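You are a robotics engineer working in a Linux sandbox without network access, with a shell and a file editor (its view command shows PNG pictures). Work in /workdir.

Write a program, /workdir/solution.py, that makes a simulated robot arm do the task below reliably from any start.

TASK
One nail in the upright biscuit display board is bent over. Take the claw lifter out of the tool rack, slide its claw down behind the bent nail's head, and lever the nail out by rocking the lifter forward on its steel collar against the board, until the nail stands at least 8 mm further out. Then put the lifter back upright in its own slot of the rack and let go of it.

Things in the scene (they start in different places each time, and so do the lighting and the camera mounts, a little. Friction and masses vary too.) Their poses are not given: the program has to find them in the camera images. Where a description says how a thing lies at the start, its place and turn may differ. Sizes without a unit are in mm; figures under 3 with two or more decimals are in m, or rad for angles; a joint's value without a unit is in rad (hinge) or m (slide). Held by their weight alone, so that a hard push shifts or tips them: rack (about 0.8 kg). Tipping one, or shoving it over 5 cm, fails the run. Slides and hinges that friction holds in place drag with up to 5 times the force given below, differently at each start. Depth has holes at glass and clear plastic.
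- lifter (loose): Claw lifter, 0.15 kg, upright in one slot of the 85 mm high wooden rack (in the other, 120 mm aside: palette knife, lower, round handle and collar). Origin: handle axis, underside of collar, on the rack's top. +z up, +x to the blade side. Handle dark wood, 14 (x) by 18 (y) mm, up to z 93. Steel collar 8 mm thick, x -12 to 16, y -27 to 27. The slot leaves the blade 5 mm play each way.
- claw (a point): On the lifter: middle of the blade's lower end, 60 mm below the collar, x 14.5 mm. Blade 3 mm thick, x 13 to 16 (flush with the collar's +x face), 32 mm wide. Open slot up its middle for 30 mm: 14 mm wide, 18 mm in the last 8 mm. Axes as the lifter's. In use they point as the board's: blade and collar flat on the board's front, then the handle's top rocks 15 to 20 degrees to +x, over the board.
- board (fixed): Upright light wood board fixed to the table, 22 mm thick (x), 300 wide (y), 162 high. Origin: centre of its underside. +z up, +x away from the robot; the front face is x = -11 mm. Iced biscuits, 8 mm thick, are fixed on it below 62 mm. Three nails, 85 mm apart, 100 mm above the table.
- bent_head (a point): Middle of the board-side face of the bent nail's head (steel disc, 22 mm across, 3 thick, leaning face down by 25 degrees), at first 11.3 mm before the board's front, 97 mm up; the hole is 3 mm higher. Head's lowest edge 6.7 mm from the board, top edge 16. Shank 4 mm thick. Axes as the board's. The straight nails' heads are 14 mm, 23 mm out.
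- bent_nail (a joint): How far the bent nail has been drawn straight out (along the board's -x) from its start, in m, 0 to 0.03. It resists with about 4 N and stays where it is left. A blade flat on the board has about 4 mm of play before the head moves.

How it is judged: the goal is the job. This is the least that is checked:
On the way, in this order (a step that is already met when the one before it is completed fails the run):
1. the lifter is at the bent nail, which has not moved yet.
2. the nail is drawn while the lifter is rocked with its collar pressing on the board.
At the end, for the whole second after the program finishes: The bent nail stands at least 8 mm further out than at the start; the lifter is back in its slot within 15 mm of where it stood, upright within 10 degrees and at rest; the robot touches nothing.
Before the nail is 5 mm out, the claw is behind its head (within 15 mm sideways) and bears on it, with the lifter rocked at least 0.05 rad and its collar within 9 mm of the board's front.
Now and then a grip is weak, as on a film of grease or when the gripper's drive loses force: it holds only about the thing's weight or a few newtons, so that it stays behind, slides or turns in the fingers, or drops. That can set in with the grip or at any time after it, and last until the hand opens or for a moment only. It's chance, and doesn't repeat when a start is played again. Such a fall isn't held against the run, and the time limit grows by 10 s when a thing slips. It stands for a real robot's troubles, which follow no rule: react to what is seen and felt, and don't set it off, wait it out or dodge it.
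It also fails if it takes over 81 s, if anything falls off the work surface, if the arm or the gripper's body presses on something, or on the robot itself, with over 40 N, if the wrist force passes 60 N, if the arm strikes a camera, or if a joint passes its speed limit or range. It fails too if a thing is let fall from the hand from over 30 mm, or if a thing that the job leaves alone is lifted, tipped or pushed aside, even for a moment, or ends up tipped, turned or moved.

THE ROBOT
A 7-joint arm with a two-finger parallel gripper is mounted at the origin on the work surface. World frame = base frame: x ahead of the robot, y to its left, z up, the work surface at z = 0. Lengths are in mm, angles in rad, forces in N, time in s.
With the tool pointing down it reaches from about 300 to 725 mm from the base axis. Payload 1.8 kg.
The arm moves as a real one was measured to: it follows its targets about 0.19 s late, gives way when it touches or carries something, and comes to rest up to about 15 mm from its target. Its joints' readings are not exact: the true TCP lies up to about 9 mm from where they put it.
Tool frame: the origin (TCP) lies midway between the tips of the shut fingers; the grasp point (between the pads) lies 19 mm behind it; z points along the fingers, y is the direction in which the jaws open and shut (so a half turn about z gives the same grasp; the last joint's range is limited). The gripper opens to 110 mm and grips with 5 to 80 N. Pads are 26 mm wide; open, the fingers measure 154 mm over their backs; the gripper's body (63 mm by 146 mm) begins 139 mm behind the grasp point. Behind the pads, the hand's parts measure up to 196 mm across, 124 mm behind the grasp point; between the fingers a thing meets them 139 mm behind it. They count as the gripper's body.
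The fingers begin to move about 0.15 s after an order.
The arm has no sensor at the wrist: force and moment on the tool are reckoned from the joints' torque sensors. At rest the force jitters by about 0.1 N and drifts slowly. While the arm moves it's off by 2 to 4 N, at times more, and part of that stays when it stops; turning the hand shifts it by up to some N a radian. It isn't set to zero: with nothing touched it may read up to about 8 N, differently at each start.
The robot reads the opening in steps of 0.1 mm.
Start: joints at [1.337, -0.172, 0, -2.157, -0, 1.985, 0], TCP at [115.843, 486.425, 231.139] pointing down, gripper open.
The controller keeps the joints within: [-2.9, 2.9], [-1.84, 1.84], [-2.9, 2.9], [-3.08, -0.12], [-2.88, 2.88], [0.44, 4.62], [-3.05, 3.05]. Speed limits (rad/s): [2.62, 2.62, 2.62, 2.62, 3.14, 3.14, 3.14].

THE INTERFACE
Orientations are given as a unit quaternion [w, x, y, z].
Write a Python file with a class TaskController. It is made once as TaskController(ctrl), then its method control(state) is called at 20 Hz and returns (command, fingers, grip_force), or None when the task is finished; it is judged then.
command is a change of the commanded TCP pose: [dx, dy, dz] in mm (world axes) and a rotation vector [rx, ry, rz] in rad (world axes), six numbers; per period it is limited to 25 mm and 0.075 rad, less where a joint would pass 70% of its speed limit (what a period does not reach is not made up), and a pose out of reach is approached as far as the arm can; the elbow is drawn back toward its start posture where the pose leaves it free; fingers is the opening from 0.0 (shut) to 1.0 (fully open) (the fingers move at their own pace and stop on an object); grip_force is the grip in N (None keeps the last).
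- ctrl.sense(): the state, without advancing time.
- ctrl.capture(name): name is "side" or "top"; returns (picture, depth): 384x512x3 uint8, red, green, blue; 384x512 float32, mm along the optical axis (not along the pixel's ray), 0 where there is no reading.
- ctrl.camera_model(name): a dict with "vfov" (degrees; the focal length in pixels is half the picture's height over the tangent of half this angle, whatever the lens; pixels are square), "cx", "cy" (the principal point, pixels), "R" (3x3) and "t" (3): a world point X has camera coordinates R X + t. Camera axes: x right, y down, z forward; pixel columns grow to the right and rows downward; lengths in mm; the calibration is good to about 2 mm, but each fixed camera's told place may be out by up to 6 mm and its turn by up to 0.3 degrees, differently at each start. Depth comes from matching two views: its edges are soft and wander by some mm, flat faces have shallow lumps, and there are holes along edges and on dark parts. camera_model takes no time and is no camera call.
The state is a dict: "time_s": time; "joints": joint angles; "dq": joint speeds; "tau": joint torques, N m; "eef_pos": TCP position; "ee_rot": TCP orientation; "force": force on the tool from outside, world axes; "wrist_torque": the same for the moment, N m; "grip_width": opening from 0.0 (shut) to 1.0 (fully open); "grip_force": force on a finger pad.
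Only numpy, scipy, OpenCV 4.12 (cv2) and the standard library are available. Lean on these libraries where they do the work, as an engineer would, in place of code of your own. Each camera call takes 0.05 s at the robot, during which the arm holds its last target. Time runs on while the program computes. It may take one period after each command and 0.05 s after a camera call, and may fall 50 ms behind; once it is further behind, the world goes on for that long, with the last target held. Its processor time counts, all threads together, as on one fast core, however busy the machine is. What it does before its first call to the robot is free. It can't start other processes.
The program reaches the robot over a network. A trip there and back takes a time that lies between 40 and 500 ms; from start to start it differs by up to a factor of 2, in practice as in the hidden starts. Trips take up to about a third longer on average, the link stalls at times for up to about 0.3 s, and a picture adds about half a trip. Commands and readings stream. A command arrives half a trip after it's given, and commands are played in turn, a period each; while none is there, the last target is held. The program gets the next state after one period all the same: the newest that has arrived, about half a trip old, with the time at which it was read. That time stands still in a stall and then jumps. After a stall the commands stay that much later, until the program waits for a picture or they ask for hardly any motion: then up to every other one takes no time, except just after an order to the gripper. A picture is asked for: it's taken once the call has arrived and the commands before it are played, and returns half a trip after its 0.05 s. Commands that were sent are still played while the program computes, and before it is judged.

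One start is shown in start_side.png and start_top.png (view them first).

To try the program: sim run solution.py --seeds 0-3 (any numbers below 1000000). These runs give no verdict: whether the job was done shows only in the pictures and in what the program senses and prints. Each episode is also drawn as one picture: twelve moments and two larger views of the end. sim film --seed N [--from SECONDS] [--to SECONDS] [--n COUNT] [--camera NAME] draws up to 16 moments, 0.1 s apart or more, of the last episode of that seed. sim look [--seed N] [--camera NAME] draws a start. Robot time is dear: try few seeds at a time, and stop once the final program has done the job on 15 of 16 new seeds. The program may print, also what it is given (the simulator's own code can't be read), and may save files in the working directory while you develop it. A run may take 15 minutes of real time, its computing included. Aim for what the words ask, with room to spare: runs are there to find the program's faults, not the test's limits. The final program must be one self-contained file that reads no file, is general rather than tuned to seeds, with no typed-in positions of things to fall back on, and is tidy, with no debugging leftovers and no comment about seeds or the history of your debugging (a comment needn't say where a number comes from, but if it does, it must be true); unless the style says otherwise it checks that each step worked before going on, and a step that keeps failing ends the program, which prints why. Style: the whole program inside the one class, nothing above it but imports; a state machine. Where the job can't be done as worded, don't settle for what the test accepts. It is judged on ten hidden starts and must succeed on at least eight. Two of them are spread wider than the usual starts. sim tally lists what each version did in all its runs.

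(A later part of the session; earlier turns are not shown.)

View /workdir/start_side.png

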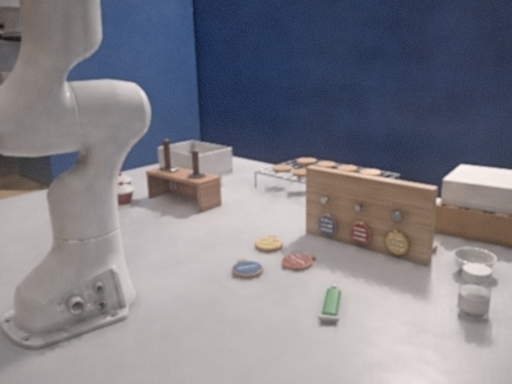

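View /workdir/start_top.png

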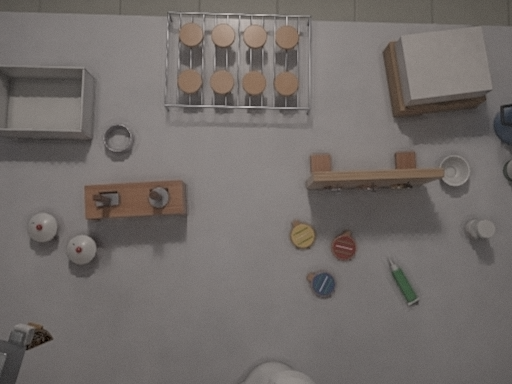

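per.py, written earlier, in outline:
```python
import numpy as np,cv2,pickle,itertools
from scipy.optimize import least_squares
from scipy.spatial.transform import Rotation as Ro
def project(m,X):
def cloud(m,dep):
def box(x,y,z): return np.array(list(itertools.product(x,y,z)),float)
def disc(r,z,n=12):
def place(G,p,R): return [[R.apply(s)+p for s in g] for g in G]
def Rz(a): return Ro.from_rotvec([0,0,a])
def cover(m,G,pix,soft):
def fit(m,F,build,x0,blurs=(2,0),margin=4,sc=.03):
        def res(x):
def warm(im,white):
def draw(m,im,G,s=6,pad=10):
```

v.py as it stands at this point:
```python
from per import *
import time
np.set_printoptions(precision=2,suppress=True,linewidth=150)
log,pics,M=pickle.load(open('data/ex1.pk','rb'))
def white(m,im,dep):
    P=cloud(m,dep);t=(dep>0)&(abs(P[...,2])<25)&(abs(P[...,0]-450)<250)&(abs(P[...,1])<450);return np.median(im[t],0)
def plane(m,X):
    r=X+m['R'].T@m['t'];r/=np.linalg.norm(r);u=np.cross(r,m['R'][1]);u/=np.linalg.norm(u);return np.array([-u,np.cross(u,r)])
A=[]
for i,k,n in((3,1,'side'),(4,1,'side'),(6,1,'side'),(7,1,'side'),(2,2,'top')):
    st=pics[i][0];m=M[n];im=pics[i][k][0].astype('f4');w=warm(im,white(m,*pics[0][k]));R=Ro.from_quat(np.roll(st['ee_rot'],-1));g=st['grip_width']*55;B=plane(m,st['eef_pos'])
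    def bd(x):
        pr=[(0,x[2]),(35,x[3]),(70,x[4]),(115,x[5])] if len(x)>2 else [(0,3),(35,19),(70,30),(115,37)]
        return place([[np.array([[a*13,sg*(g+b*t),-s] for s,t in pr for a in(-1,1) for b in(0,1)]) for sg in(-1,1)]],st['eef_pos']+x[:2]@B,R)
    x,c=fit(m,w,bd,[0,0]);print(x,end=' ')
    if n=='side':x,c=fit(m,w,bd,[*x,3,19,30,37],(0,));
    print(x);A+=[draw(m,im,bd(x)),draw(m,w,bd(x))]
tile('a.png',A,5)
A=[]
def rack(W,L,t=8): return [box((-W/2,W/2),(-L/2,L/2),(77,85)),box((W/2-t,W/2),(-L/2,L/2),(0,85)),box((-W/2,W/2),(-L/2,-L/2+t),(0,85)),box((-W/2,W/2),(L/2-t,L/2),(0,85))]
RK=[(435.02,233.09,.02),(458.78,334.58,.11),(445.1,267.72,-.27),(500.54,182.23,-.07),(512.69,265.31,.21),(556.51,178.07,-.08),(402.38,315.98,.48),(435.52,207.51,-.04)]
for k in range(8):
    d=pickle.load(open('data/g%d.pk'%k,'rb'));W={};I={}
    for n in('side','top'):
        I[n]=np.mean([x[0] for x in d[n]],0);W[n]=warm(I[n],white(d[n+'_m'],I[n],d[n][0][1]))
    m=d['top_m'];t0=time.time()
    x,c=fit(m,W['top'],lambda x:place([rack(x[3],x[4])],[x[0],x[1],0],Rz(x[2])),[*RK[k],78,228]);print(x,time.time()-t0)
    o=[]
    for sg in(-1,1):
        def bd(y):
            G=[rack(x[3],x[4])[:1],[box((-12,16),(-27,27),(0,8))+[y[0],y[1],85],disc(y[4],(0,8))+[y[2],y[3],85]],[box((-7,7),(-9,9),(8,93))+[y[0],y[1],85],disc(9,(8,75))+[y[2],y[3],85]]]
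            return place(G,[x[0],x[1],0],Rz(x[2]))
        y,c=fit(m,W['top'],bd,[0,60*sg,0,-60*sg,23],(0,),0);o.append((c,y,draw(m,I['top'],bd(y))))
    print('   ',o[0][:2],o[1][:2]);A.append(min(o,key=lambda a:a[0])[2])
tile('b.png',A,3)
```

```bash
cd /workdir; cat > solution.py <<'E'
import itertools

import cv2
import numpy as np
from scipy.optimize import least_squares
from scipy.spatial.transform import Rotation


class TaskController:
    """Levers the bent nail out with the claw lifter and puts the lifter back.

    A state machine: each state_* method is a generator that yields one command per period
    and returns the name of the next state. Poses are 4x4 matrices; lengths are in mm.
    """

    DT = 0.05
    MAX_TRIES = 4

    # Arm: link table (a, d, sine of the twist), stiffness and joint friction.
    LINKS = ((0, 333, 0), (0, 0, -1), (0, 316, 1), (82.5, 0, 1), (-82.5, 384, -1), (0, 0, 1), (88, 0, 1))
    FLANGE, TCP = 107.0, 348.3
    JOINT_STIFFNESS = np.array([40, 30, 50, 25, 35, 25, 10.0])
    FLANGE_STIFFNESS = np.array([400, 400, 400, 15, 15, 15.0])
    FRICTION = np.array([0.40, 0.84, 0.41, 0.77, 0.74, 0.70, 0.29])
    LAG = 7                     # periods from a command to the reading that shows it
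    OPENING = 110.0

    # Things, in their own frames.
    RACK_TOP, SLOT_X, SLOT_Y = 85.0, 1.0, 60.0
    NAIL_Y = (-85.0, 0.0, 85.0)
    HEAD = np.array([-22.3, 0.0, 97.0])
    CLAW = np.array([16.0, 0.0, -60.0])      # on the blade's board-side face
    PIVOT = np.array([16.0, 0.0, 8.0])       # the collar's edge that the lifter rocks on
    WEIGHT = 1.5

    # The job.
    GRIP_Z, GRIP_FORCE = 40.0, 70.0          # height of the fingertips on the handle
    TRAVEL_Z, LOOK_Z, SEAT_Z = 190.0, 121.0, 78.0    # heights of the claw
    LEAN, ROCK = -0.025, 0.325
    PRESS = 6.0

    def __init__(self, ctrl):
        self.ctrl = ctrl
        self.cams = {name: ctrl.camera_model(name) for name in ("side", "top")}
        self.reading = ctrl.sense()
        self.fresh = True
        self.sent = self.hand()
        self.path = [self.hand()] * (self.LAG + 1)
        self.integral = np.zeros(7)
        self.feedback = np.zeros(6)
        self.free_axis = None       # direction in which the position is left to a contact
        self.press = 0.0            # force along free_axis
        self.fingers = 1.0
        self.holding = False
        self.held = None            # lifter in the tool frame
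        self.white, self.backdrop, self.offset = {}, {}, {}
        self.nail_out = False
        self.tries = {}
        self.enter("survey")

    # ------------------------------------------------------------------ state machine

    def control(self, state):
        self.fresh = state["time_s"] > self.reading["time_s"]
        self.reading = state
        if self.holding and self.gap() < 7:
            self.holding = False
            self.enter(self.retry("grip", "the lifter has left the fingers", "let_go"))
        while self.state != "end":
            try:
                return next(self.steps), self.fingers, self.GRIP_FORCE
            except StopIteration as finished:
                self.enter(finished.value)
        return None

    def enter(self, state):
        self.state = state
        if state != "end":
            self.steps = getattr(self, "state_" + state)()

    def say(self, text):
        print("%5.1f s  %s" % (self.reading["time_s"], text))

    def retry(self, step, why, state):
        """The state that deals with a failed step, or the end if the step keeps failing."""
        self.tries[step] = self.tries.get(step, 0) + 1
        if self.tries[step] >= self.MAX_TRIES:
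            self.say("giving up: " + why)
            return "end"
        self.say(why)
        return state

    def state_survey(self):
        """Find the rack, the lifter, the board and the bent nail in each camera's own frame."""
        yield self.step()
        top, side = self.look("top", 2), self.look("side", 3)
        self.backdrop = {"top": top, "side": side}
        rack, board = self.find_wood(top, (65, 105), (77, 225)), self.find_wood(top, (135, 185), (22, 290))
        if rack is None or board is None:
            return self.retry("survey", "cannot see the rack and the board", "survey")
        self.rack = self.fit_on_table(top, rack, [self.rack_shape()])[0]
        board = self.fit_on_table(top, board, [self.board_shape()])[0]
        self.slot_y = self.which_slot(top)
        in_rack = self.pose([self.SLOT_X, self.slot_y, self.RACK_TOP])
        wood = self.rack_shape() + self.handle_shapes(self.slot_y)
        rack_side = self.fit_across(side, "warm", self.rack, [wood[:1], wood[1:4], wood[4:]], (3, 1.5, 0))[0]
        self.slot_seen = {"top": self.rack @ in_rack, "side": rack_side @ in_rack}
        self.nail_y, self.board_side = self.which_nail(side, board)
        at_head = self.pose(self.HEAD + [0, self.nail_y, 0])
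        self.head_seen = {"top": board @ at_head, "side": self.board_side @ at_head}
        return "calibrate"

    def state_calibrate(self):
        """Show the shut fingers to both cameras near the rack, to tie the cameras to the arm."""
        self.fingers = 0.0
        yield from self.move(self.showing_pose())
        yield from self.settle()
        for name in self.cams:
            offset = self.find_fingers(self.look(name))
            if offset is None:
                return self.retry("calibrate", "cannot see the fingers in the %s camera" % name, "calibrate")
            self.offset[name] = offset
        self.slot = self.triangulate(self.slot_seen)
        self.head = self.triangulate(self.head_seen)
        return "grasp"

    def state_grasp(self):
        """Grip the handle from above, with the jaws across its thin side."""
        self.fingers = 0.5
        self.held = self.nominal_hold()
        grip = self.hand_for(self.slot)
        yield from self.move(self.raised(grip, 80))
        yield from self.settle(3.0)
        if not (yield from self.feel(grip, 70)):
            return self.retry("grasp", "the fingers met something on the way to the handle", "let_go")
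        yield from self.settle()
        self.fingers = 0.0
        yield from self.wait_fingers()
        if not 11 < self.gap() < 17:
            return self.retry("grasp", "the fingers did not close on the handle", "let_go")
        self.gripped_at = self.hand()
        self.holding = True
        return "lift"

    def state_lift(self):
        """Draw the lifter out of its slot and see how it sits in the fingers."""
        yield from self.move(self.raised(self.path[-1], 88), 70)
        yield from self.move(self.hand_for(self.rack_view()))
        yield from self.settle()
        self.inspect()
        stood = self.gripped_at @ self.held
        return "carry"

    def state_carry(self):
        """Bring the claw before the board, above the bent nail."""
        hover = self.at_nail(20, self.LOOK_Z + 5)
        yield from self.travel(hover)
        yield from self.settle()
        self.inspect()
        self.head = self.triangulate(self.head_seen)
        return "touch"

    def state_touch(self):
        """Find the board's front by laying the blade against it."""
        yield from self.move(self.hand_for(self.at_nail(14, self.LOOK_Z)))
        if (yield from self.feel(self.hand_for(self.at_nail(-30, self.LOOK_Z)), 20)):
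            return self.retry("touch", "the blade did not meet the board", "carry")
        self.lean_on_board()
        yield from self.pause(0.3)
        return "align"

    def state_align(self):
        """With the blade on the board, the side camera shows where the nail is from the claw."""
        for _ in range(self.MAX_TRIES):
            self.inspect()
            self.locate_head()
            aside = self.claw_from_head()[1]
            yield from self.move(self.hand_for(self.at_nail(0, self.LOOK_Z)), 30)
            yield from self.settle(1.0)
            if abs(aside) < 2:
                return "insert"
        return self.retry("align", "cannot line the claw up with the nail", "withdraw")

    def state_insert(self):
        """Slide the claw down the board, behind the head."""
        yield from self.feel(self.hand_for(self.at_nail(0, self.SEAT_Z)), 25)
        yield from self.settle(2.0)
        out, aside, above = self.claw_from_head()
        if above > self.SEAT_Z - self.HEAD[2] + 6 or abs(aside) > 6:
            return self.retry("insert", "the claw did not go behind the head", "withdraw")
        return "lever"

    def state_lever(self):
        """Rock the lifter forward on its collar, and back again."""
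        claw_z = self.claw_from_head()[2] + self.HEAD[2]
        angle = self.LEAN
        while self.rocked() < self.ROCK - 0.015 and angle < self.ROCK + 0.1:
            angle += self.DT * (0.2 if angle < self.ROCK - 0.03 else 0.04)
            yield self.step(self.hand_for(self.rocked_pose(claw_z, angle)))
        yield from self.pause(0.4)
        self.look("side")
        for back in np.linspace(angle, self.LEAN, 26):
            yield self.step(self.hand_for(self.rocked_pose(claw_z, back)))
        return "withdraw"

    def state_withdraw(self):
        """Slide the claw up off the nail and measure how far the nail stands out."""
        self.press = 2.5
        yield from self.move(self.hand_for(self.at_nail(0, self.LOOK_Z + 5)), 50)
        self.leave_contact()
        yield from self.move(self.hand_for(self.at_nail(12, self.LOOK_Z + 12)))
        yield from self.settle()
        drawn = self.nail_drawn(self.look("side", 2))
        self.inspect()
        self.say("the nail stands %.1f mm further out" % drawn)
        self.nail_out = drawn > 9.5
        return "bring_back"

    def state_bring_back(self):
        """Carry the lifter to the rack and see how it sits in the fingers."""
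        self.look("top")
        yield from self.travel(self.rack_view())
        yield from self.settle()
        self.inspect()
        self.held = self.nominal_hold()
        return "seat"

    def state_seat(self):
        """Lower the blade into its slot until the collar rests on the rack."""
        seated = self.hand_for(self.slot)
        yield from self.move(self.raised(seated, 72))
        yield from self.settle(1.0)
        yield from self.feel(self.raised(seated, -30), 35, 10)
        short = self.hand()[2, 3] - seated[2, 3]
        if short > 8:
            return self.retry("seat", "the blade did not enter its slot", "seat")
        return "let_go"

    def state_let_go(self):
        """Open the hand, move clear and look at the rack."""
        self.holding = False
        self.leave_contact()
        self.fingers = 0.5
        yield from self.wait_fingers()
        yield from self.move(self.raised(self.path[-1], 100))
        yield from self.move(self.showing_pose())
        yield from self.settle(5)
        self.look("top"), self.look("side")
        return "end"

    # ------------------------------------------------------------------ poses of the job

    @staticmethod
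    def pose(position=(0, 0, 0), rotvec=(0, 0, 0)):
        out = np.eye(4)
        out[:3, :3] = Rotation.from_rotvec(rotvec).as_matrix()
        out[:3, 3] = position
        return out

    @staticmethod
    def apply(pose, points):
        return np.asarray(points) @ pose[:3, :3].T + pose[:3, 3]

    @staticmethod
    def difference(to, start):
        """Shift and rotation vector, in world axes, that take one pose to another."""
        return np.r_[to[:3, 3] - start[:3, 3], Rotation.from_matrix(to[:3, :3] @ start[:3, :3].T).as_rotvec()]

    def displaced(self, pose, change):
        out = self.pose(pose[:3, 3] + change[:3], change[3:])
        out[:3, :3] = out[:3, :3] @ pose[:3, :3]
        return out

    def raised(self, pose, height):
        return self.pose([0, 0, height]) @ pose

    def hand(self):
        turn = Rotation.from_quat(np.roll(self.reading["ee_rot"], -1))
        return self.pose(self.reading["eef_pos"], turn.as_rotvec())

    def gap(self):
        return self.reading["grip_width"] * self.OPENING

    def nominal_hold(self):
        """The lifter in the tool frame: its x along the jaws' travel, its z against the fingers."""
        return self.pose([0, 0, self.GRIP_Z], np.array([1, 1, 0]) * np.pi / np.sqrt(2))

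    def hand_for(self, lifter):
        return lifter @ np.linalg.inv(self.held)

    def at_nail(self, standoff, claw_z):
        """The lifter with its claw in line with the nail, leaning back so that the claw touches first."""
        claw = [-11 - standoff - self.HEAD[0], 0, claw_z - self.HEAD[2]]
        return self.head @ self.pose(claw, [0, self.LEAN, 0]) @ self.pose(-self.CLAW)

    def rocked_pose(self, claw_z, angle):
        """The lifter turned about its claw while it leans back, and about its collar's edge beyond that."""
        point = self.PIVOT if angle > 0 else self.CLAW
        on_board = [-11 - self.HEAD[0], 0, claw_z - self.HEAD[2] + point[2] - self.CLAW[2]]
        return self.head @ self.pose(on_board, [0, angle, 0]) @ self.pose(-point)

    def rocked(self):
        up = (np.linalg.inv(self.head) @ self.hand() @ self.held)[:3, 2]
        return np.arctan2(up[0], up[2])

    def claw_from_head(self):
        return self.apply(np.linalg.inv(self.head) @ self.hand() @ self.held, self.CLAW)

    def clear_of_base(self, point):
        """Whether the side camera's line of sight to a point passes well beside the arm's shoulder."""
        eye = self.eye("side")
        ray = point[:2] - eye[:2]
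        return abs(eye[0] * ray[1] - eye[1] * ray[0]) / np.linalg.norm(ray) > 180

    def rack_view(self):
        """The lifter above its slot, or as far behind it as the side camera needs."""
        for behind in range(0, 140, 10):
            view = self.slot @ self.pose([behind, 0, 88])
            if self.clear_of_base(view[:3, 3]):
                break
        return view

    def showing_pose(self):
        """A hand pose near the lifter in which both cameras see the fingertips against a plain ground."""
        lifter = self.slot_seen["top"][:3, 3]
        busy = {name: cv2.blur((view["warm"] > 0.09).astype("f4"), (31, 31)) for name, view in self.backdrop.items()}

        def drawback(point):
            cost = np.linalg.norm(point - lifter) + 500 * (not self.clear_of_base(point))
            cost += 500 * (not 380 < np.hypot(*point[:2]) < 620)
            for name in self.cams:
                u, v = np.clip(self.project(name, point), 0, [511, 383]).astype(int)
                cost += 3000 * busy[name][v, u]
            return cost

        shifts = range(-200, 201, 20)
        point = min((np.array([lifter[0] + x, lifter[1] + y, 235]) for x in shifts for y in shifts), key=drawback)
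        ray = point - self.eye("top")
        tilt = 0.6 - np.arctan2(ray[1], -ray[2])
        return self.pose(point, [-tilt, 0, 0]) @ self.pose(rotvec=np.array([1, 1, 0]) * np.pi / np.sqrt(2))

    # ------------------------------------------------------------------ motion

    def jacobian(self, length):
        """Jacobian (m, rad) of the point that far along the last joint's axis."""
        frame, axes, origins = np.eye(4), [], []
        for (a, d, twist), angle in zip(self.LINKS, self.reading["joints"]):
            c, s, ct = np.cos(angle), np.sin(angle), 1 - abs(twist)
            frame = frame @ np.array([[c, -s, 0, a], [s * ct, c * ct, -twist, -twist * d],
                                      [s * twist, c * twist, ct, ct * d], [0, 0, 0, 1]])
            axes.append(frame[:3, 2])
            origins.append(frame[:3, 3])
        point = frame[:3, 3] + length * frame[:3, 2]
        return np.vstack([np.cross(axes, point - np.array(origins)).T / 1000, np.transpose(axes)])

    def error(self, wanted, ignore=None):
        """Pose error of the hand, without its parts along the contact's normal and along `ignore`."""
        error = self.difference(wanted, self.hand())
        if self.free_axis is not None:
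            at_collar = error[:3] + np.cross(error[3:], self.collar_arm())
            error[:3] -= self.free_axis * (self.free_axis @ at_collar)
        if ignore is not None:
            error[:3] -= ignore * (ignore @ error[:3])
        return error

    def collar_arm(self):
        return self.hand()[:3, :3] @ self.apply(self.held, self.PIVOT)

    def step(self, target=None, ignore=None):
        """The command that makes the soft, sticky arm follow the path to its next pose."""
        self.path = self.path[1:] + [self.path[-1] if target is None else target]
        metres = np.array([1e-3] * 3 + [1] * 3)
        jac, flange = self.jacobian(self.TCP), self.jacobian(self.FLANGE)
        inverse = np.linalg.pinv(jac) * metres
        stiffness = np.diag(self.JOINT_STIFFNESS) + flange.T @ (self.FLANGE_STIFFNESS[:, None] * flange)
        if self.fresh:
            speed = np.linalg.norm(self.path[-1][:3, 3] - self.path[0][:3, 3]) / (self.LAG * self.DT)
            trust = 1 / (1 + (speed / 40) ** 2)
            self.feedback = trust * self.error(self.path[0], ignore)
            self.integral += self.DT * np.clip(inverse @ self.feedback, -0.01 * trust, 0.01 * trust)
            self.integral = np.clip(self.integral, -0.07, 0.07)
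        miss = inverse @ self.feedback
        rate = inverse @ self.difference(self.path[-1], self.path[-2]) / self.DT
        torque = self.FRICTION * np.tanh(rate / 0.012 + miss / 0.0025)
        if self.holding:
            torque += jac[2] * self.WEIGHT
        if self.press:
            force = self.press * self.free_axis
            torque += jac.T @ np.r_[force, np.cross(self.collar_arm() / 1000, force)]
        lead = jac @ (np.linalg.solve(stiffness, torque) + self.integral + 0.3 * miss) / metres
        command = self.difference(self.displaced(self.path[-1], lead), self.sent)
        command[:3] /= max(1, np.linalg.norm(command[:3]) / 22)
        command[3:] /= max(1, np.linalg.norm(command[3:]) / 0.06)
        self.sent = self.displaced(self.sent, command)
        return command

    def pause(self, seconds):
        for _ in range(round(seconds / self.DT)):
            yield self.step()

    def move(self, target, speed=220.0):
        """A smooth straight move at about that mean speed."""
        start = self.path[-1]
        change = self.difference(target, start)
        length, turn = np.linalg.norm(change[:3]), np.linalg.norm(change[3:])
        count = int(max(length / speed, np.sqrt(length / 160), turn / 0.6, np.sqrt(turn / 1.5)) / self.DT) + 1
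        for part in np.arange(1, count + 1) / count:
            yield self.step(self.displaced(start, change * part * part * (3 - 2 * part)))

    def travel(self, lifter):
        """Carry the lifter to a pose by way of a height that clears the rack's tools and the board."""
        for place in (self.path[-1] @ self.held, lifter):
            yield from self.move(self.hand_for(self.raised(place, self.TRAVEL_Z - self.apply(place, self.CLAW)[2])))
        yield from self.move(self.hand_for(lifter))

    def settle(self, tolerance=1.5):
        """Wait, for two seconds at most, until the hand is still and at the end of its path."""
        good = 0
        for _ in range(40):
            yield self.step()
            error = self.error(self.path[-1])
            speed = np.linalg.norm(self.jacobian(self.TCP)[:3] @ self.reading["dq"]) * 1000
            near = np.linalg.norm(error[:3]) < tolerance and np.linalg.norm(error[3:]) < 0.007 * tolerance
            good = good + self.fresh if near and speed < 5 * tolerance else 0
            if good >= 2:
                return

    def feel(self, target, speed, push=12.0):
        """Move straight toward a pose, leading the hand by a limited distance. False if it is blocked."""
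        start = self.path[-1]
        change = self.difference(target, start)
        length = np.linalg.norm(change[:3])
        axis = change[:3] / length
        done, trail = 0.0, []
        while True:
            reached = (self.hand()[:3, 3] - start[:3, 3]) @ axis
            if done >= length and reached > length - 4:
                return True
            moving = len(trail) < 3 or reached - trail[-3] > 0.03 * speed
            limit = min(length, reached + max(push, 0.45 * speed * (moving or done < 0.5 * speed)))
            if self.fresh:
                trail = trail + [reached] if done >= limit - 0.5 or trail else []
            if len(trail) > 8 and reached - trail[-8] < 0.6 and done >= limit - 0.5:
                return False
            done = max(done, min(done + speed * self.DT, limit))
            yield self.step(self.displaced(start, change * done / length), axis)

    def wait_fingers(self):
        yield from self.pause(0.5)
        widths = []
        while len(widths) < 4 or np.ptp(widths[-4:]) > 0.25:
            yield self.step()
            if self.fresh:
                widths.append(self.gap())

    def stop_at_hand(self, axis):
        """Bring the path back along an axis to where the hand really is."""
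        behind = axis * (axis @ (self.hand()[:3, 3] - self.path[-1][:3, 3]))
        self.path = [self.pose(behind) @ self.path[-1]] * len(self.path)

    def lean_on_board(self):
        self.free_axis, self.press = self.head[:3, 0], self.PRESS
        self.stop_at_hand(self.free_axis)

    def leave_contact(self):
        if self.free_axis is not None:
            self.stop_at_hand(self.free_axis)
        self.stop_at_hand(np.array([0, 0, 1.0]))
        self.free_axis, self.press = None, 0.0

    # ------------------------------------------------------------------ shapes (convex point sets)

    @staticmethod
    def box(xs, ys, zs):
        return np.array(list(itertools.product(xs, ys, zs)), float)

    @staticmethod
    def rod(radius, zs):
        turns = np.arange(12) * np.pi / 6
        return np.array([[radius * np.cos(a), radius * np.sin(a), z] for a in turns for z in zs])

    def rack_shape(self):
        """Top, back and the two ends."""
        xs, ys = (-38.5, 38.5), (-112.5, 112.5)
        return [self.box(xs, ys, (77, 85)), self.box((30.5, 38.5), ys, (0, 85)),
                self.box(xs, (-112.5, -104.5), (0, 85)), self.box(xs, (104.5, 112.5), (0, 85))]

    def board_shape(self):
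        return [self.box((-11, 11), (-150, 150), (0, 162))]

    def lifter_shape(self):
        """Groups of one colour each: blade, collar, handle."""
        blade = [self.box((13, 16), (-16, 16), (-30, 0))]
        blade += [self.box((13, 16), (7.5 * side, 16 * side), (-60, -30)) for side in (-1, 1)]
        return [blade, [self.box((-12, 16), (-27, 27), (0, 8))], [self.box((-7, 7), (-9, 9), (8, 93))]]

    def in_slots(self, lifter_part, knife_part, slot_y):
        return [lifter_part + [self.SLOT_X, slot_y, self.RACK_TOP], knife_part + [self.SLOT_X, -slot_y, self.RACK_TOP]]

    def handle_shapes(self, slot_y):
        return self.in_slots(self.lifter_shape()[2][0], self.rod(9, (8, 75)), slot_y)

    def nail_shapes(self, bent_y, drawn=0.0):
        """The three heads, in the board's frame."""
        bent = self.pose(self.HEAD + [-drawn, bent_y, 0], [0, -np.radians(115), 0])
        heads = [self.apply(bent, self.rod(11, (0, 3)))]
        for y in self.NAIL_Y:
            if y != bent_y:
                heads.append(self.apply(self.pose([-34, y, 100], [0, -np.pi / 2, 0]), self.rod(7, (0, 3))))
        return heads

    def finger_shapes(self):
        profile = ((0, 0.5), (35, 17), (70, 30.5), (115, 37))
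        return [np.array([[x, side * (self.gap() / 2 + y), -back] for back, thick in profile
                          for x in (-13, 13) for y in (0, thick)]) for side in (-1, 1)]

    def placed(self, pose, groups):
        return [[self.apply(pose, shape) for shape in group] for group in groups]

    # ------------------------------------------------------------------ cameras

    def focal(self, name):
        return 192 / np.tan(np.radians(self.cams[name]["vfov"] / 2))

    def eye(self, name):
        return -self.cams[name]["R"].T @ self.cams[name]["t"]

    def project(self, name, points):
        cam = self.cams[name]
        seen = points @ cam["R"].T + cam["t"]
        return seen[..., :2] / seen[..., 2:] * self.focal(name) + [cam["cx"], cam["cy"]]

    def cloud(self, name, depth):
        cam, focal = self.cams[name], self.focal(name)
        v, u = np.indices(depth.shape)
        seen = np.dstack([(u - cam["cx"]) / focal * depth, (v - cam["cy"]) / focal * depth, depth])
        return (seen - cam["t"]) @ cam["R"]

    def across(self, name, point):
        """Two unit vectors square to a camera's line of sight to a point."""
        ray = point - self.eye(name)
        right = np.cross(self.cams[name]["R"][1], ray)
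        down = np.cross(ray, right)
        return np.array([right / np.linalg.norm(right), down / np.linalg.norm(down)])

    def triangulate(self, seen):
        """A pose in the arm's frame from where the two cameras put it."""
        rows = {name: self.across(name, pose[:3, 3]) for name, pose in seen.items()}
        values = [rows[name] @ (pose[:3, 3] - self.offset[name]) for name, pose in seen.items()]
        out = seen["top"].copy()
        out[:3, 3] = np.linalg.lstsq(np.vstack(list(rows.values())), np.concatenate(values), rcond=None)[0]
        return out

    def look(self, name, count=1):
        """A view: depth, and colour features measured against the table's grey."""
        shots = [self.ctrl.capture(name) for _ in range(count)]
        self.reading = self.ctrl.sense()
        colour, depth = np.mean([shot[0] for shot in shots], 0, dtype="f4"), shots[0][1]
        if name not in self.white:
            points = self.cloud(name, depth)
            table = (depth > 0) & (abs(points[..., 2]) < 25) & (np.hypot(points[..., 0], points[..., 1]) < 750)
            self.white[name] = np.median(colour[table], 0)
        red, green, blue = cv2.split(colour / self.white[name])
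        total = red + green + blue
        warm = np.clip((red - blue) / (total + 0.15), 0, 1)        # wood, whatever the shading
        cool = 0.3 * (blue - 0.45 * red)                           # zero on the orange fingers
        return {"name": name, "depth": depth, "warm": warm, "cool": cool,
                "both": np.dstack([warm, 0.06 * np.minimum(total, 3.5)])}

    def coverage(self, name, groups, pixels, blur):
        """The share of each pixel taken by each group (later ones in front) and by the ground."""
        shares, rest = [], np.ones(len(pixels))
        for group in reversed(groups):
            share = 0
            for shape in group:
                points = self.project(name, shape)
                hull = points[cv2.convexHull(points.astype("f4"), returnPoints=False)[:, 0]]
                edges = np.roll(hull, -1, 0) - hull
                normals = edges[:, ::-1] * [1, -1] / (np.linalg.norm(edges, axis=1)[:, None] + 1e-9)
                outside = normals @ pixels.T - (normals * hull).sum(1)[:, None]
                share = share + 0.5 - 0.5 * np.tanh(outside.max(0) / (1.2 * blur))
            share = np.minimum(share, 1) * rest
            shares.append(share)
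            rest = rest - share
        return np.transpose(shares[::-1] + [rest])

    def region(self, view, groups, margin):
        """The pixels on or near the shapes, less those where something much nearer hides them."""
        mask = np.zeros(view["depth"].shape, "u1")
        for shape in itertools.chain(*groups):
            cv2.fillConvexPoly(mask, cv2.convexHull(self.project(view["name"], shape).round().astype("i4")), 1)
        mask = cv2.dilate(mask, cv2.getStructuringElement(cv2.MORPH_ELLIPSE, (2 * margin + 1,) * 2))
        cam = self.cams[view["name"]]
        nearest = min((shape @ cam["R"][2]).min() for shape in itertools.chain(*groups)) + cam["t"][2]
        hidden = ((view["depth"] > 0) & (view["depth"] < nearest - 120)).astype("u1")
        return np.nonzero(mask > cv2.dilate(hidden, np.ones((9, 9))))

    def mismatch(self, view, feature, region, blur, moving):
        """A function from shapes to their difference from the view, with each group's colour fitted.

        The ground behind the shapes is one more colour or, for moving things, the first view of the scene.
        """
        def sample(image):
            return (cv2.GaussianBlur(image, (0, 0), blur) if blur else image)[region].reshape(len(pixels), -1).T

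        pixels = np.transpose(region[::-1]).astype(float)
        values = sample(view[feature])
        grounds = sample(self.backdrop[view["name"]][feature]) if moving else np.ones_like(values)

        def residuals(groups):
            shares = self.coverage(view["name"], groups, pixels, np.hypot(blur, 0.9))
            out = []
            for value, ground in zip(values, grounds):
                terms = np.c_[shares, shares[:, -1] * ground] if moving else shares
                colours = np.linalg.solve(terms.T @ terms + 1e-3 * np.eye(terms.shape[1]), terms.T @ value)
                out.append(value - terms @ colours)
            return np.concatenate(out)

        return residuals

    def fit(self, view, feature, build, start, blurs, moving=False, region=None):
        """Adjust the parameters of build() until its shapes match the view; also the share left unexplained."""
        for blur in blurs:
            pixels = region or self.region(view, build(start), int(4 + 2 * blur))
            if len(pixels[0]) < 30:
                return np.array(start), 1.0
            residuals = self.mismatch(view, feature, pixels, blur, moving)
            result = least_squares(lambda x: residuals(build(x)), start, loss="cauchy", f_scale=0.03,
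                                   x_scale="jac", max_nfev=15, ftol=1e-4)
            start = result.x
        return start, np.sum(result.fun ** 2) / np.sum(residuals([]) ** 2)

    def fit_on_table(self, view, guess, groups):
        def where(x):
            return guess @ self.pose([x[0], x[1], 0], [0, 0, x[2] / 100])

        x, left = self.fit(view, "warm", lambda x: self.placed(where(x), groups), np.zeros(3), (2, 0))
        return where(x), left

    def fit_across(self, view, feature, guess, groups, blurs, **options):
        """Slide a pose across the line of sight until its shapes match the view."""
        axes = self.across(view["name"], guess[:3, 3])
        x, left = self.fit(view, feature, lambda x: self.placed(self.pose(x @ axes) @ guess, groups),
                           np.zeros(2), blurs, **options)
        return self.pose(x @ axes) @ guess, left

    # ------------------------------------------------------------------ finding things

    def find_wood(self, top, heights, size):
        """Rough pose of the wooden top face of that height and size, its x pointing away from the robot."""
        points, valid = self.cloud("top", top["depth"]), top["depth"] > 0
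        height = points[..., 2] - np.median(points[..., 2][valid & (abs(points[..., 2]) < 25)])
        mask = valid & (top["warm"] > 0.05) & (height > heights[0]) & (height < heights[1])
        count, labels = cv2.connectedComponents(cv2.morphologyEx(mask.astype("u1"), cv2.MORPH_CLOSE, np.ones((5, 5))))
        best, least = None, 70
        for label in range(1, count):
            patch = points[mask & (labels == label)][:, :2]
            if len(patch) > 150:
                spread, axes = np.linalg.eigh(np.cov(patch.T))
                miss = np.abs(np.sqrt(12 * spread) - size).sum()
                if miss < least:
                    best, least = self.pose([*patch.mean(0), 0], [0, 0, np.arctan(axes[1, 0] / axes[0, 0])]), miss
        return best

    def which_slot(self, top):
        """The lifter's slot: the one with the oblong collar, where the knife's is round."""
        def tools(slot_y):
            collars = self.in_slots(self.lifter_shape()[1][0], self.rod(24, (0, 8)), slot_y)
            return self.placed(self.rack, [self.rack_shape()[:1], collars, self.handle_shapes(slot_y)])

        residuals = self.mismatch(top, "warm", self.region(top, tools(self.SLOT_Y), 0), 0, False)
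        return min((-self.SLOT_Y, self.SLOT_Y), key=lambda y: np.sum(residuals(tools(y)) ** 2))

    def which_nail(self, side, board):
        """The bent nail's place along the board, and the board's pose as the side camera has it."""
        board = self.fit_across(side, "warm", board, [self.board_shape()], (3, 1.5, 0))[0]
        region = self.region(side, self.placed(board, [self.nail_shapes(y) for y in self.NAIL_Y]), 4)
        fits = {y: self.fit_across(side, "warm", board, [self.nail_shapes(y)], (1.5, 0.7), region=region)
                for y in self.NAIL_Y}
        bent_y = min(fits, key=lambda y: fits[y][1])
        return bent_y, fits[bent_y][0]

    def find_fingers(self, view):
        """The shift from where the arm puts its fingers to where a camera sees them, or None."""
        hand, fingers = self.hand(), [self.finger_shapes()]
        guess = self.pose(self.offset.get(view["name"], np.zeros(3))) @ hand
        seen, left = self.fit_across(view, "cool", guess, fingers, (3, 1.5), moving=True)
        tips = self.placed(seen, [[self.box((-13, 13), (-self.gap() / 2, self.gap() / 2), (-25, 0))]])
        region = self.region(view, tips, 9) if view["name"] == "top" else None
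        seen, left = self.fit_across(view, "cool", seen, fingers, (0,), moving=True, region=region)
        offset = seen[:3, 3] - hand[:3, 3]
        return offset if left < 0.5 and np.linalg.norm(offset) < 30 else None

    def inspect(self):
        """Measure how the lifter sits between the fingers: shifted or turned in the plane of the pads."""
        view = self.look("side")
        offset = self.find_fingers(view)
        if offset is not None:
            self.offset["side"] = offset
        hand = self.pose(self.offset["side"]) @ self.hand()
        fingers = self.placed(hand, [self.finger_shapes()])

        def hold(x):
            return self.pose([x[0], 0, x[1]], [0, x[2] / 100, 0]) @ self.nominal_hold()

        x, left = self.fit(view, "both", lambda x: self.placed(hand @ hold(x), self.lifter_shape()) + fingers,
                           np.zeros(3), (1.5, 0), moving=True)
        self.say("hold %s %.2f" % (x.round(1), left))
        self.held = hold(x)

    def locate_head(self):
        """Put the head where the side camera's line of sight to it meets its plane before the touched board."""
        eye, normal = self.eye("side") - self.offset["side"], self.head[:3, 0]
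        ray = self.head_seen["side"][:3, 3] - self.eye("side")
        claw = self.apply(self.hand() @ self.held, self.CLAW)
        self.head[:3, 3] = eye + ray * (normal @ (claw - eye) + 11 + self.HEAD[0]) / (normal @ ray)

    def nail_drawn(self, side):
        """How much further out the bent nail's head is than in the first view."""
        def heads(drawn):
            return self.placed(self.board_side, [self.nail_shapes(self.nail_y, drawn)[:1]])

        region = self.region(side, heads(0) + heads(25), 3)
        trials = np.arange(-5, 30, 0.25)
        found = []
        for view in (self.backdrop["side"], side):
            residuals = self.mismatch(view, "warm", region, 0.7, False)
            found.append(min(trials, key=lambda drawn: np.sum(residuals(heads(drawn)) ** 2)))
        return found[1] - found[0]
E
cat > devtail.py <<'E'


import pickle as _pk, os as _os
_Base = TaskController
class _Rec:
    def __init__(s, c, o): s.c=c; s.o=o; s.shots=[]
    def capture(s, n):
        r=s.c.capture(n)
        s.shots.append(dict(name=n,rgb=r[0],depth=r[1],st=s.c.sense(),state=getattr(s.o,'state',''),attrs={k:(v.copy() if hasattr(v,'copy') else v) for k,v in vars(s.o).items() if k in ('held','offset','head','slot','rack','slot_y','nail_y','hold')}))
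        return r
    def sense(s): return s.c.sense()
    def camera_model(s,n): return s.c.camera_model(n)
class TaskController(_Base):
    def __init__(s, ctrl):
        s._log=[]; s._rec=_Rec(ctrl,s); s._ev=[]
        super().__init__(s._rec)
        s._id='%04d'%(abs(s.cams['top']['t'][0]*1e3)%10000); print('id',s._id)
    def enter(s,st):
        s._ev.append('%s@%.1f'%(st,s.reading['time_s'])); super().enter(st)
    def _dump(s):
        _pk.dump(dict(log=s._log,shots=s._rec.shots,cams=s.cams),open('/workdir/data/r%s.pk'%s._id,'wb'))
    def control(s, st):
        try: r=super().control(st)
        except Exception:
            s._dump(); print(' '.join(s._ev)); raise
        s._log.append((st,s.path[-1],s.sent,s.state,s.path[0]))
        if r is None or (st['time_s']>79 and len(s._log)%40==0): s._dump(); print(' '.join(s._ev))
        return r
E
cat > off.py <<'E'
import pickle,numpy as np,cv2,importlib,sys
from solution import TaskController as T
from per import draw,tile
np.set_printoptions(precision=2,suppress=True,linewidth=170)
class Fake:
    def __init__(s,cams,st): s.cams=cams;s.st=st;s.q={'side':[],'top':[]}
    def camera_model(s,n): return s.cams[n]
    def sense(s): return s.st
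    def capture(s,n): return s.q[n].pop(0) if len(s.q[n])>1 else s.q[n][0]
def survey(f):
    c=T(f)
    try:
        while 1: next(c.steps)
    except StopIteration as e: assert e.value=='calibrate',e.value
    return c
def loadg(k):
    d=pickle.load(open('data/g%d.pk'%k,'rb'));f=Fake({n:d[n+'_m'] for n in('side','top')},d['st']);f.q={n:list(d[n]) for n in f.q};return survey(f),d['side'][0][0]
def load(i):
    d=pickle.load(open('data/r%s.pk'%i,'rb'));f=Fake(d['cams'],d['log'][0][0])
    for s in d['shots']:
        if s['state']=='survey': f.q[s['name']].append((s['rgb'],s['depth']))
    return survey(f),f,d
def at(c,f,s):
    f.st=s['st'];f.q[s['name']]=[(s['rgb'],s['depth'])];c.reading=s['st']
    for k,v in s['attrs'].items(): setattr(c,k,v.copy() if hasattr(v,'copy') else v)
E
cat > v.py <<'E'
from off import *
import time
A=[]
for k in range(8):
    t=time.time();c,im=loadg(k);t=time.time()-t
    s=c.backdrop['side'];b=c.head_seen['top']@c.pose(-c.HEAD-[0,c.nail_y,0])
    b=c.fit_across(s,'warm',b,[c.board_shape()],(3,1.5,0))[0]
    rg=c.region(s,c.placed(b,[c.nail_shapes(y) for y in c.NAIL_Y]),4)
    F=[c.fit_across(s,'warm',b,[c.nail_shapes(y)],(1.5,.7),region=rg) for y in c.NAIL_Y]
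    print(k,round(t,2),c.slot_y,c.nail_y,[(round(f[1],2),(f[0]-b)[:3,3].round(1)) for f in F],(c.slot_seen['side']-c.slot_seen['top'])[:3,3],(c.head_seen['side']-c.head_seen['top'])[:3,3],c.showing_pose()[:3,3]-c.slot_seen['top'][:3,3])
    A+=[draw(c.cams['side'],im,c.placed(c.board_side,[c.nail_shapes(c.nail_y),c.board_shape()]),4),draw(c.cams['side'],im,c.placed(c.slot_seen['side']@c.pose([-1,-c.slot_y,-85]),[c.rack_shape(),c.handle_shapes(c.slot_y)]),4)]
tile('a.png',A,4)
E
export OMP_NUM_THREADS=1; python3 v.py
```

View /workdir/a.png

```text
0 0.19 60.0 0.0 [(np.float64(0.78), array([ 1.2, -2.1, -0.1])), (np.float64(0.23), array([ 1.7, -2.7,  0.2])), (np.float64(0.68), array([ 1.9, -3.1, -0. ]))] [-5.12  0.72 -7.8 ] [-1.51 -0.97 -4.71] [ 60.   0. 150.]
1 0.17 -60.0 -85.0 [(np.float64(0.12), array([ 0.4, -0.6,  0. ])), (np.float64(0.37), array([ 0.5, -1.1, -0.4])), (np.float64(0.43), array([ 0.6, -0.9, -0.1]))] [ -5.84  -0.79 -13.34] [-2.03  2.71 -0.6 ] [ 60.   0. 150.]
2 0.16 -60.0 -85.0 [(np.float64(0.11), array([-1.3, -0. , -2.7])), (np.float64(0.63), array([-1.5,  0.2, -2.6])), (np.float64(0.57), array([-1.3, -0.1, -2.7]))] [-6.46  4.69 -1.08] [-1.53  4.33  3.41] [ 80.   0. 150.]
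3 0.17 -60.0 85.0 [(np.float64(0.43), array([ 1. , -2.3, -0.8])), (np.float64(0.45), array([ 0.9, -2.1, -0.8])), (np.float64(0.09), array([ 0.9, -2.2, -0.9]))] [  7.22 -10.59  -8.02] [  5.48 -12.57  -5.01] [ 60.   0. 150.]
4 0.16 60.0 0.0 [(np.float64(0.57), array([-0.3, -0.6, -1.5])), (np.float64(0.11), array([ 0.2, -1.3, -1.5])), (np.float64(0.6), array([ 0.1, -1.3, -1.5]))] [-3.03  2.38 -0.64] [0.09 2.1  3.1 ] [ 60. -60. 150.]
5 0.17 -60.0 85.0 [(np.float64(0.66), array([ 0.7, -1.3, -0.2])), (np.float64(0.64), array([ 1.6, -2.9, -0.4])), (np.float64(0.24), array([ 2.3, -3.5,  0.2]))] [-0.3  -0.21 -1.02] [ 2.25 -4.3  -0.96] [ 60. -20. 150.]
6 0.17 -60.0 -85.0 [(np.float64(0.12), array([-0.4, -0.2, -1. ])), (np.float64(0.55), array([-0.1, -0.5, -0.9])), (np.float64(0.55), array([ 0.3, -0.9, -0.9]))] [-0.04  2.04  4.86] [-0.16  3.52  4.97] [ 60.  20. 150.]
7 0.17 -60.0 -85.0 [(np.float64(0.1), array([ 1.2, -4.1, -3.5])), (np.float64(0.63), array([ 1. , -4.2, -4. ])), (np.float64(0.57), array([ 1.3, -4.3, -3.7]))] [-6.64  4.21 -2.95] [-1.46  3.38  1.76] [ 60.   0. 150.]
```

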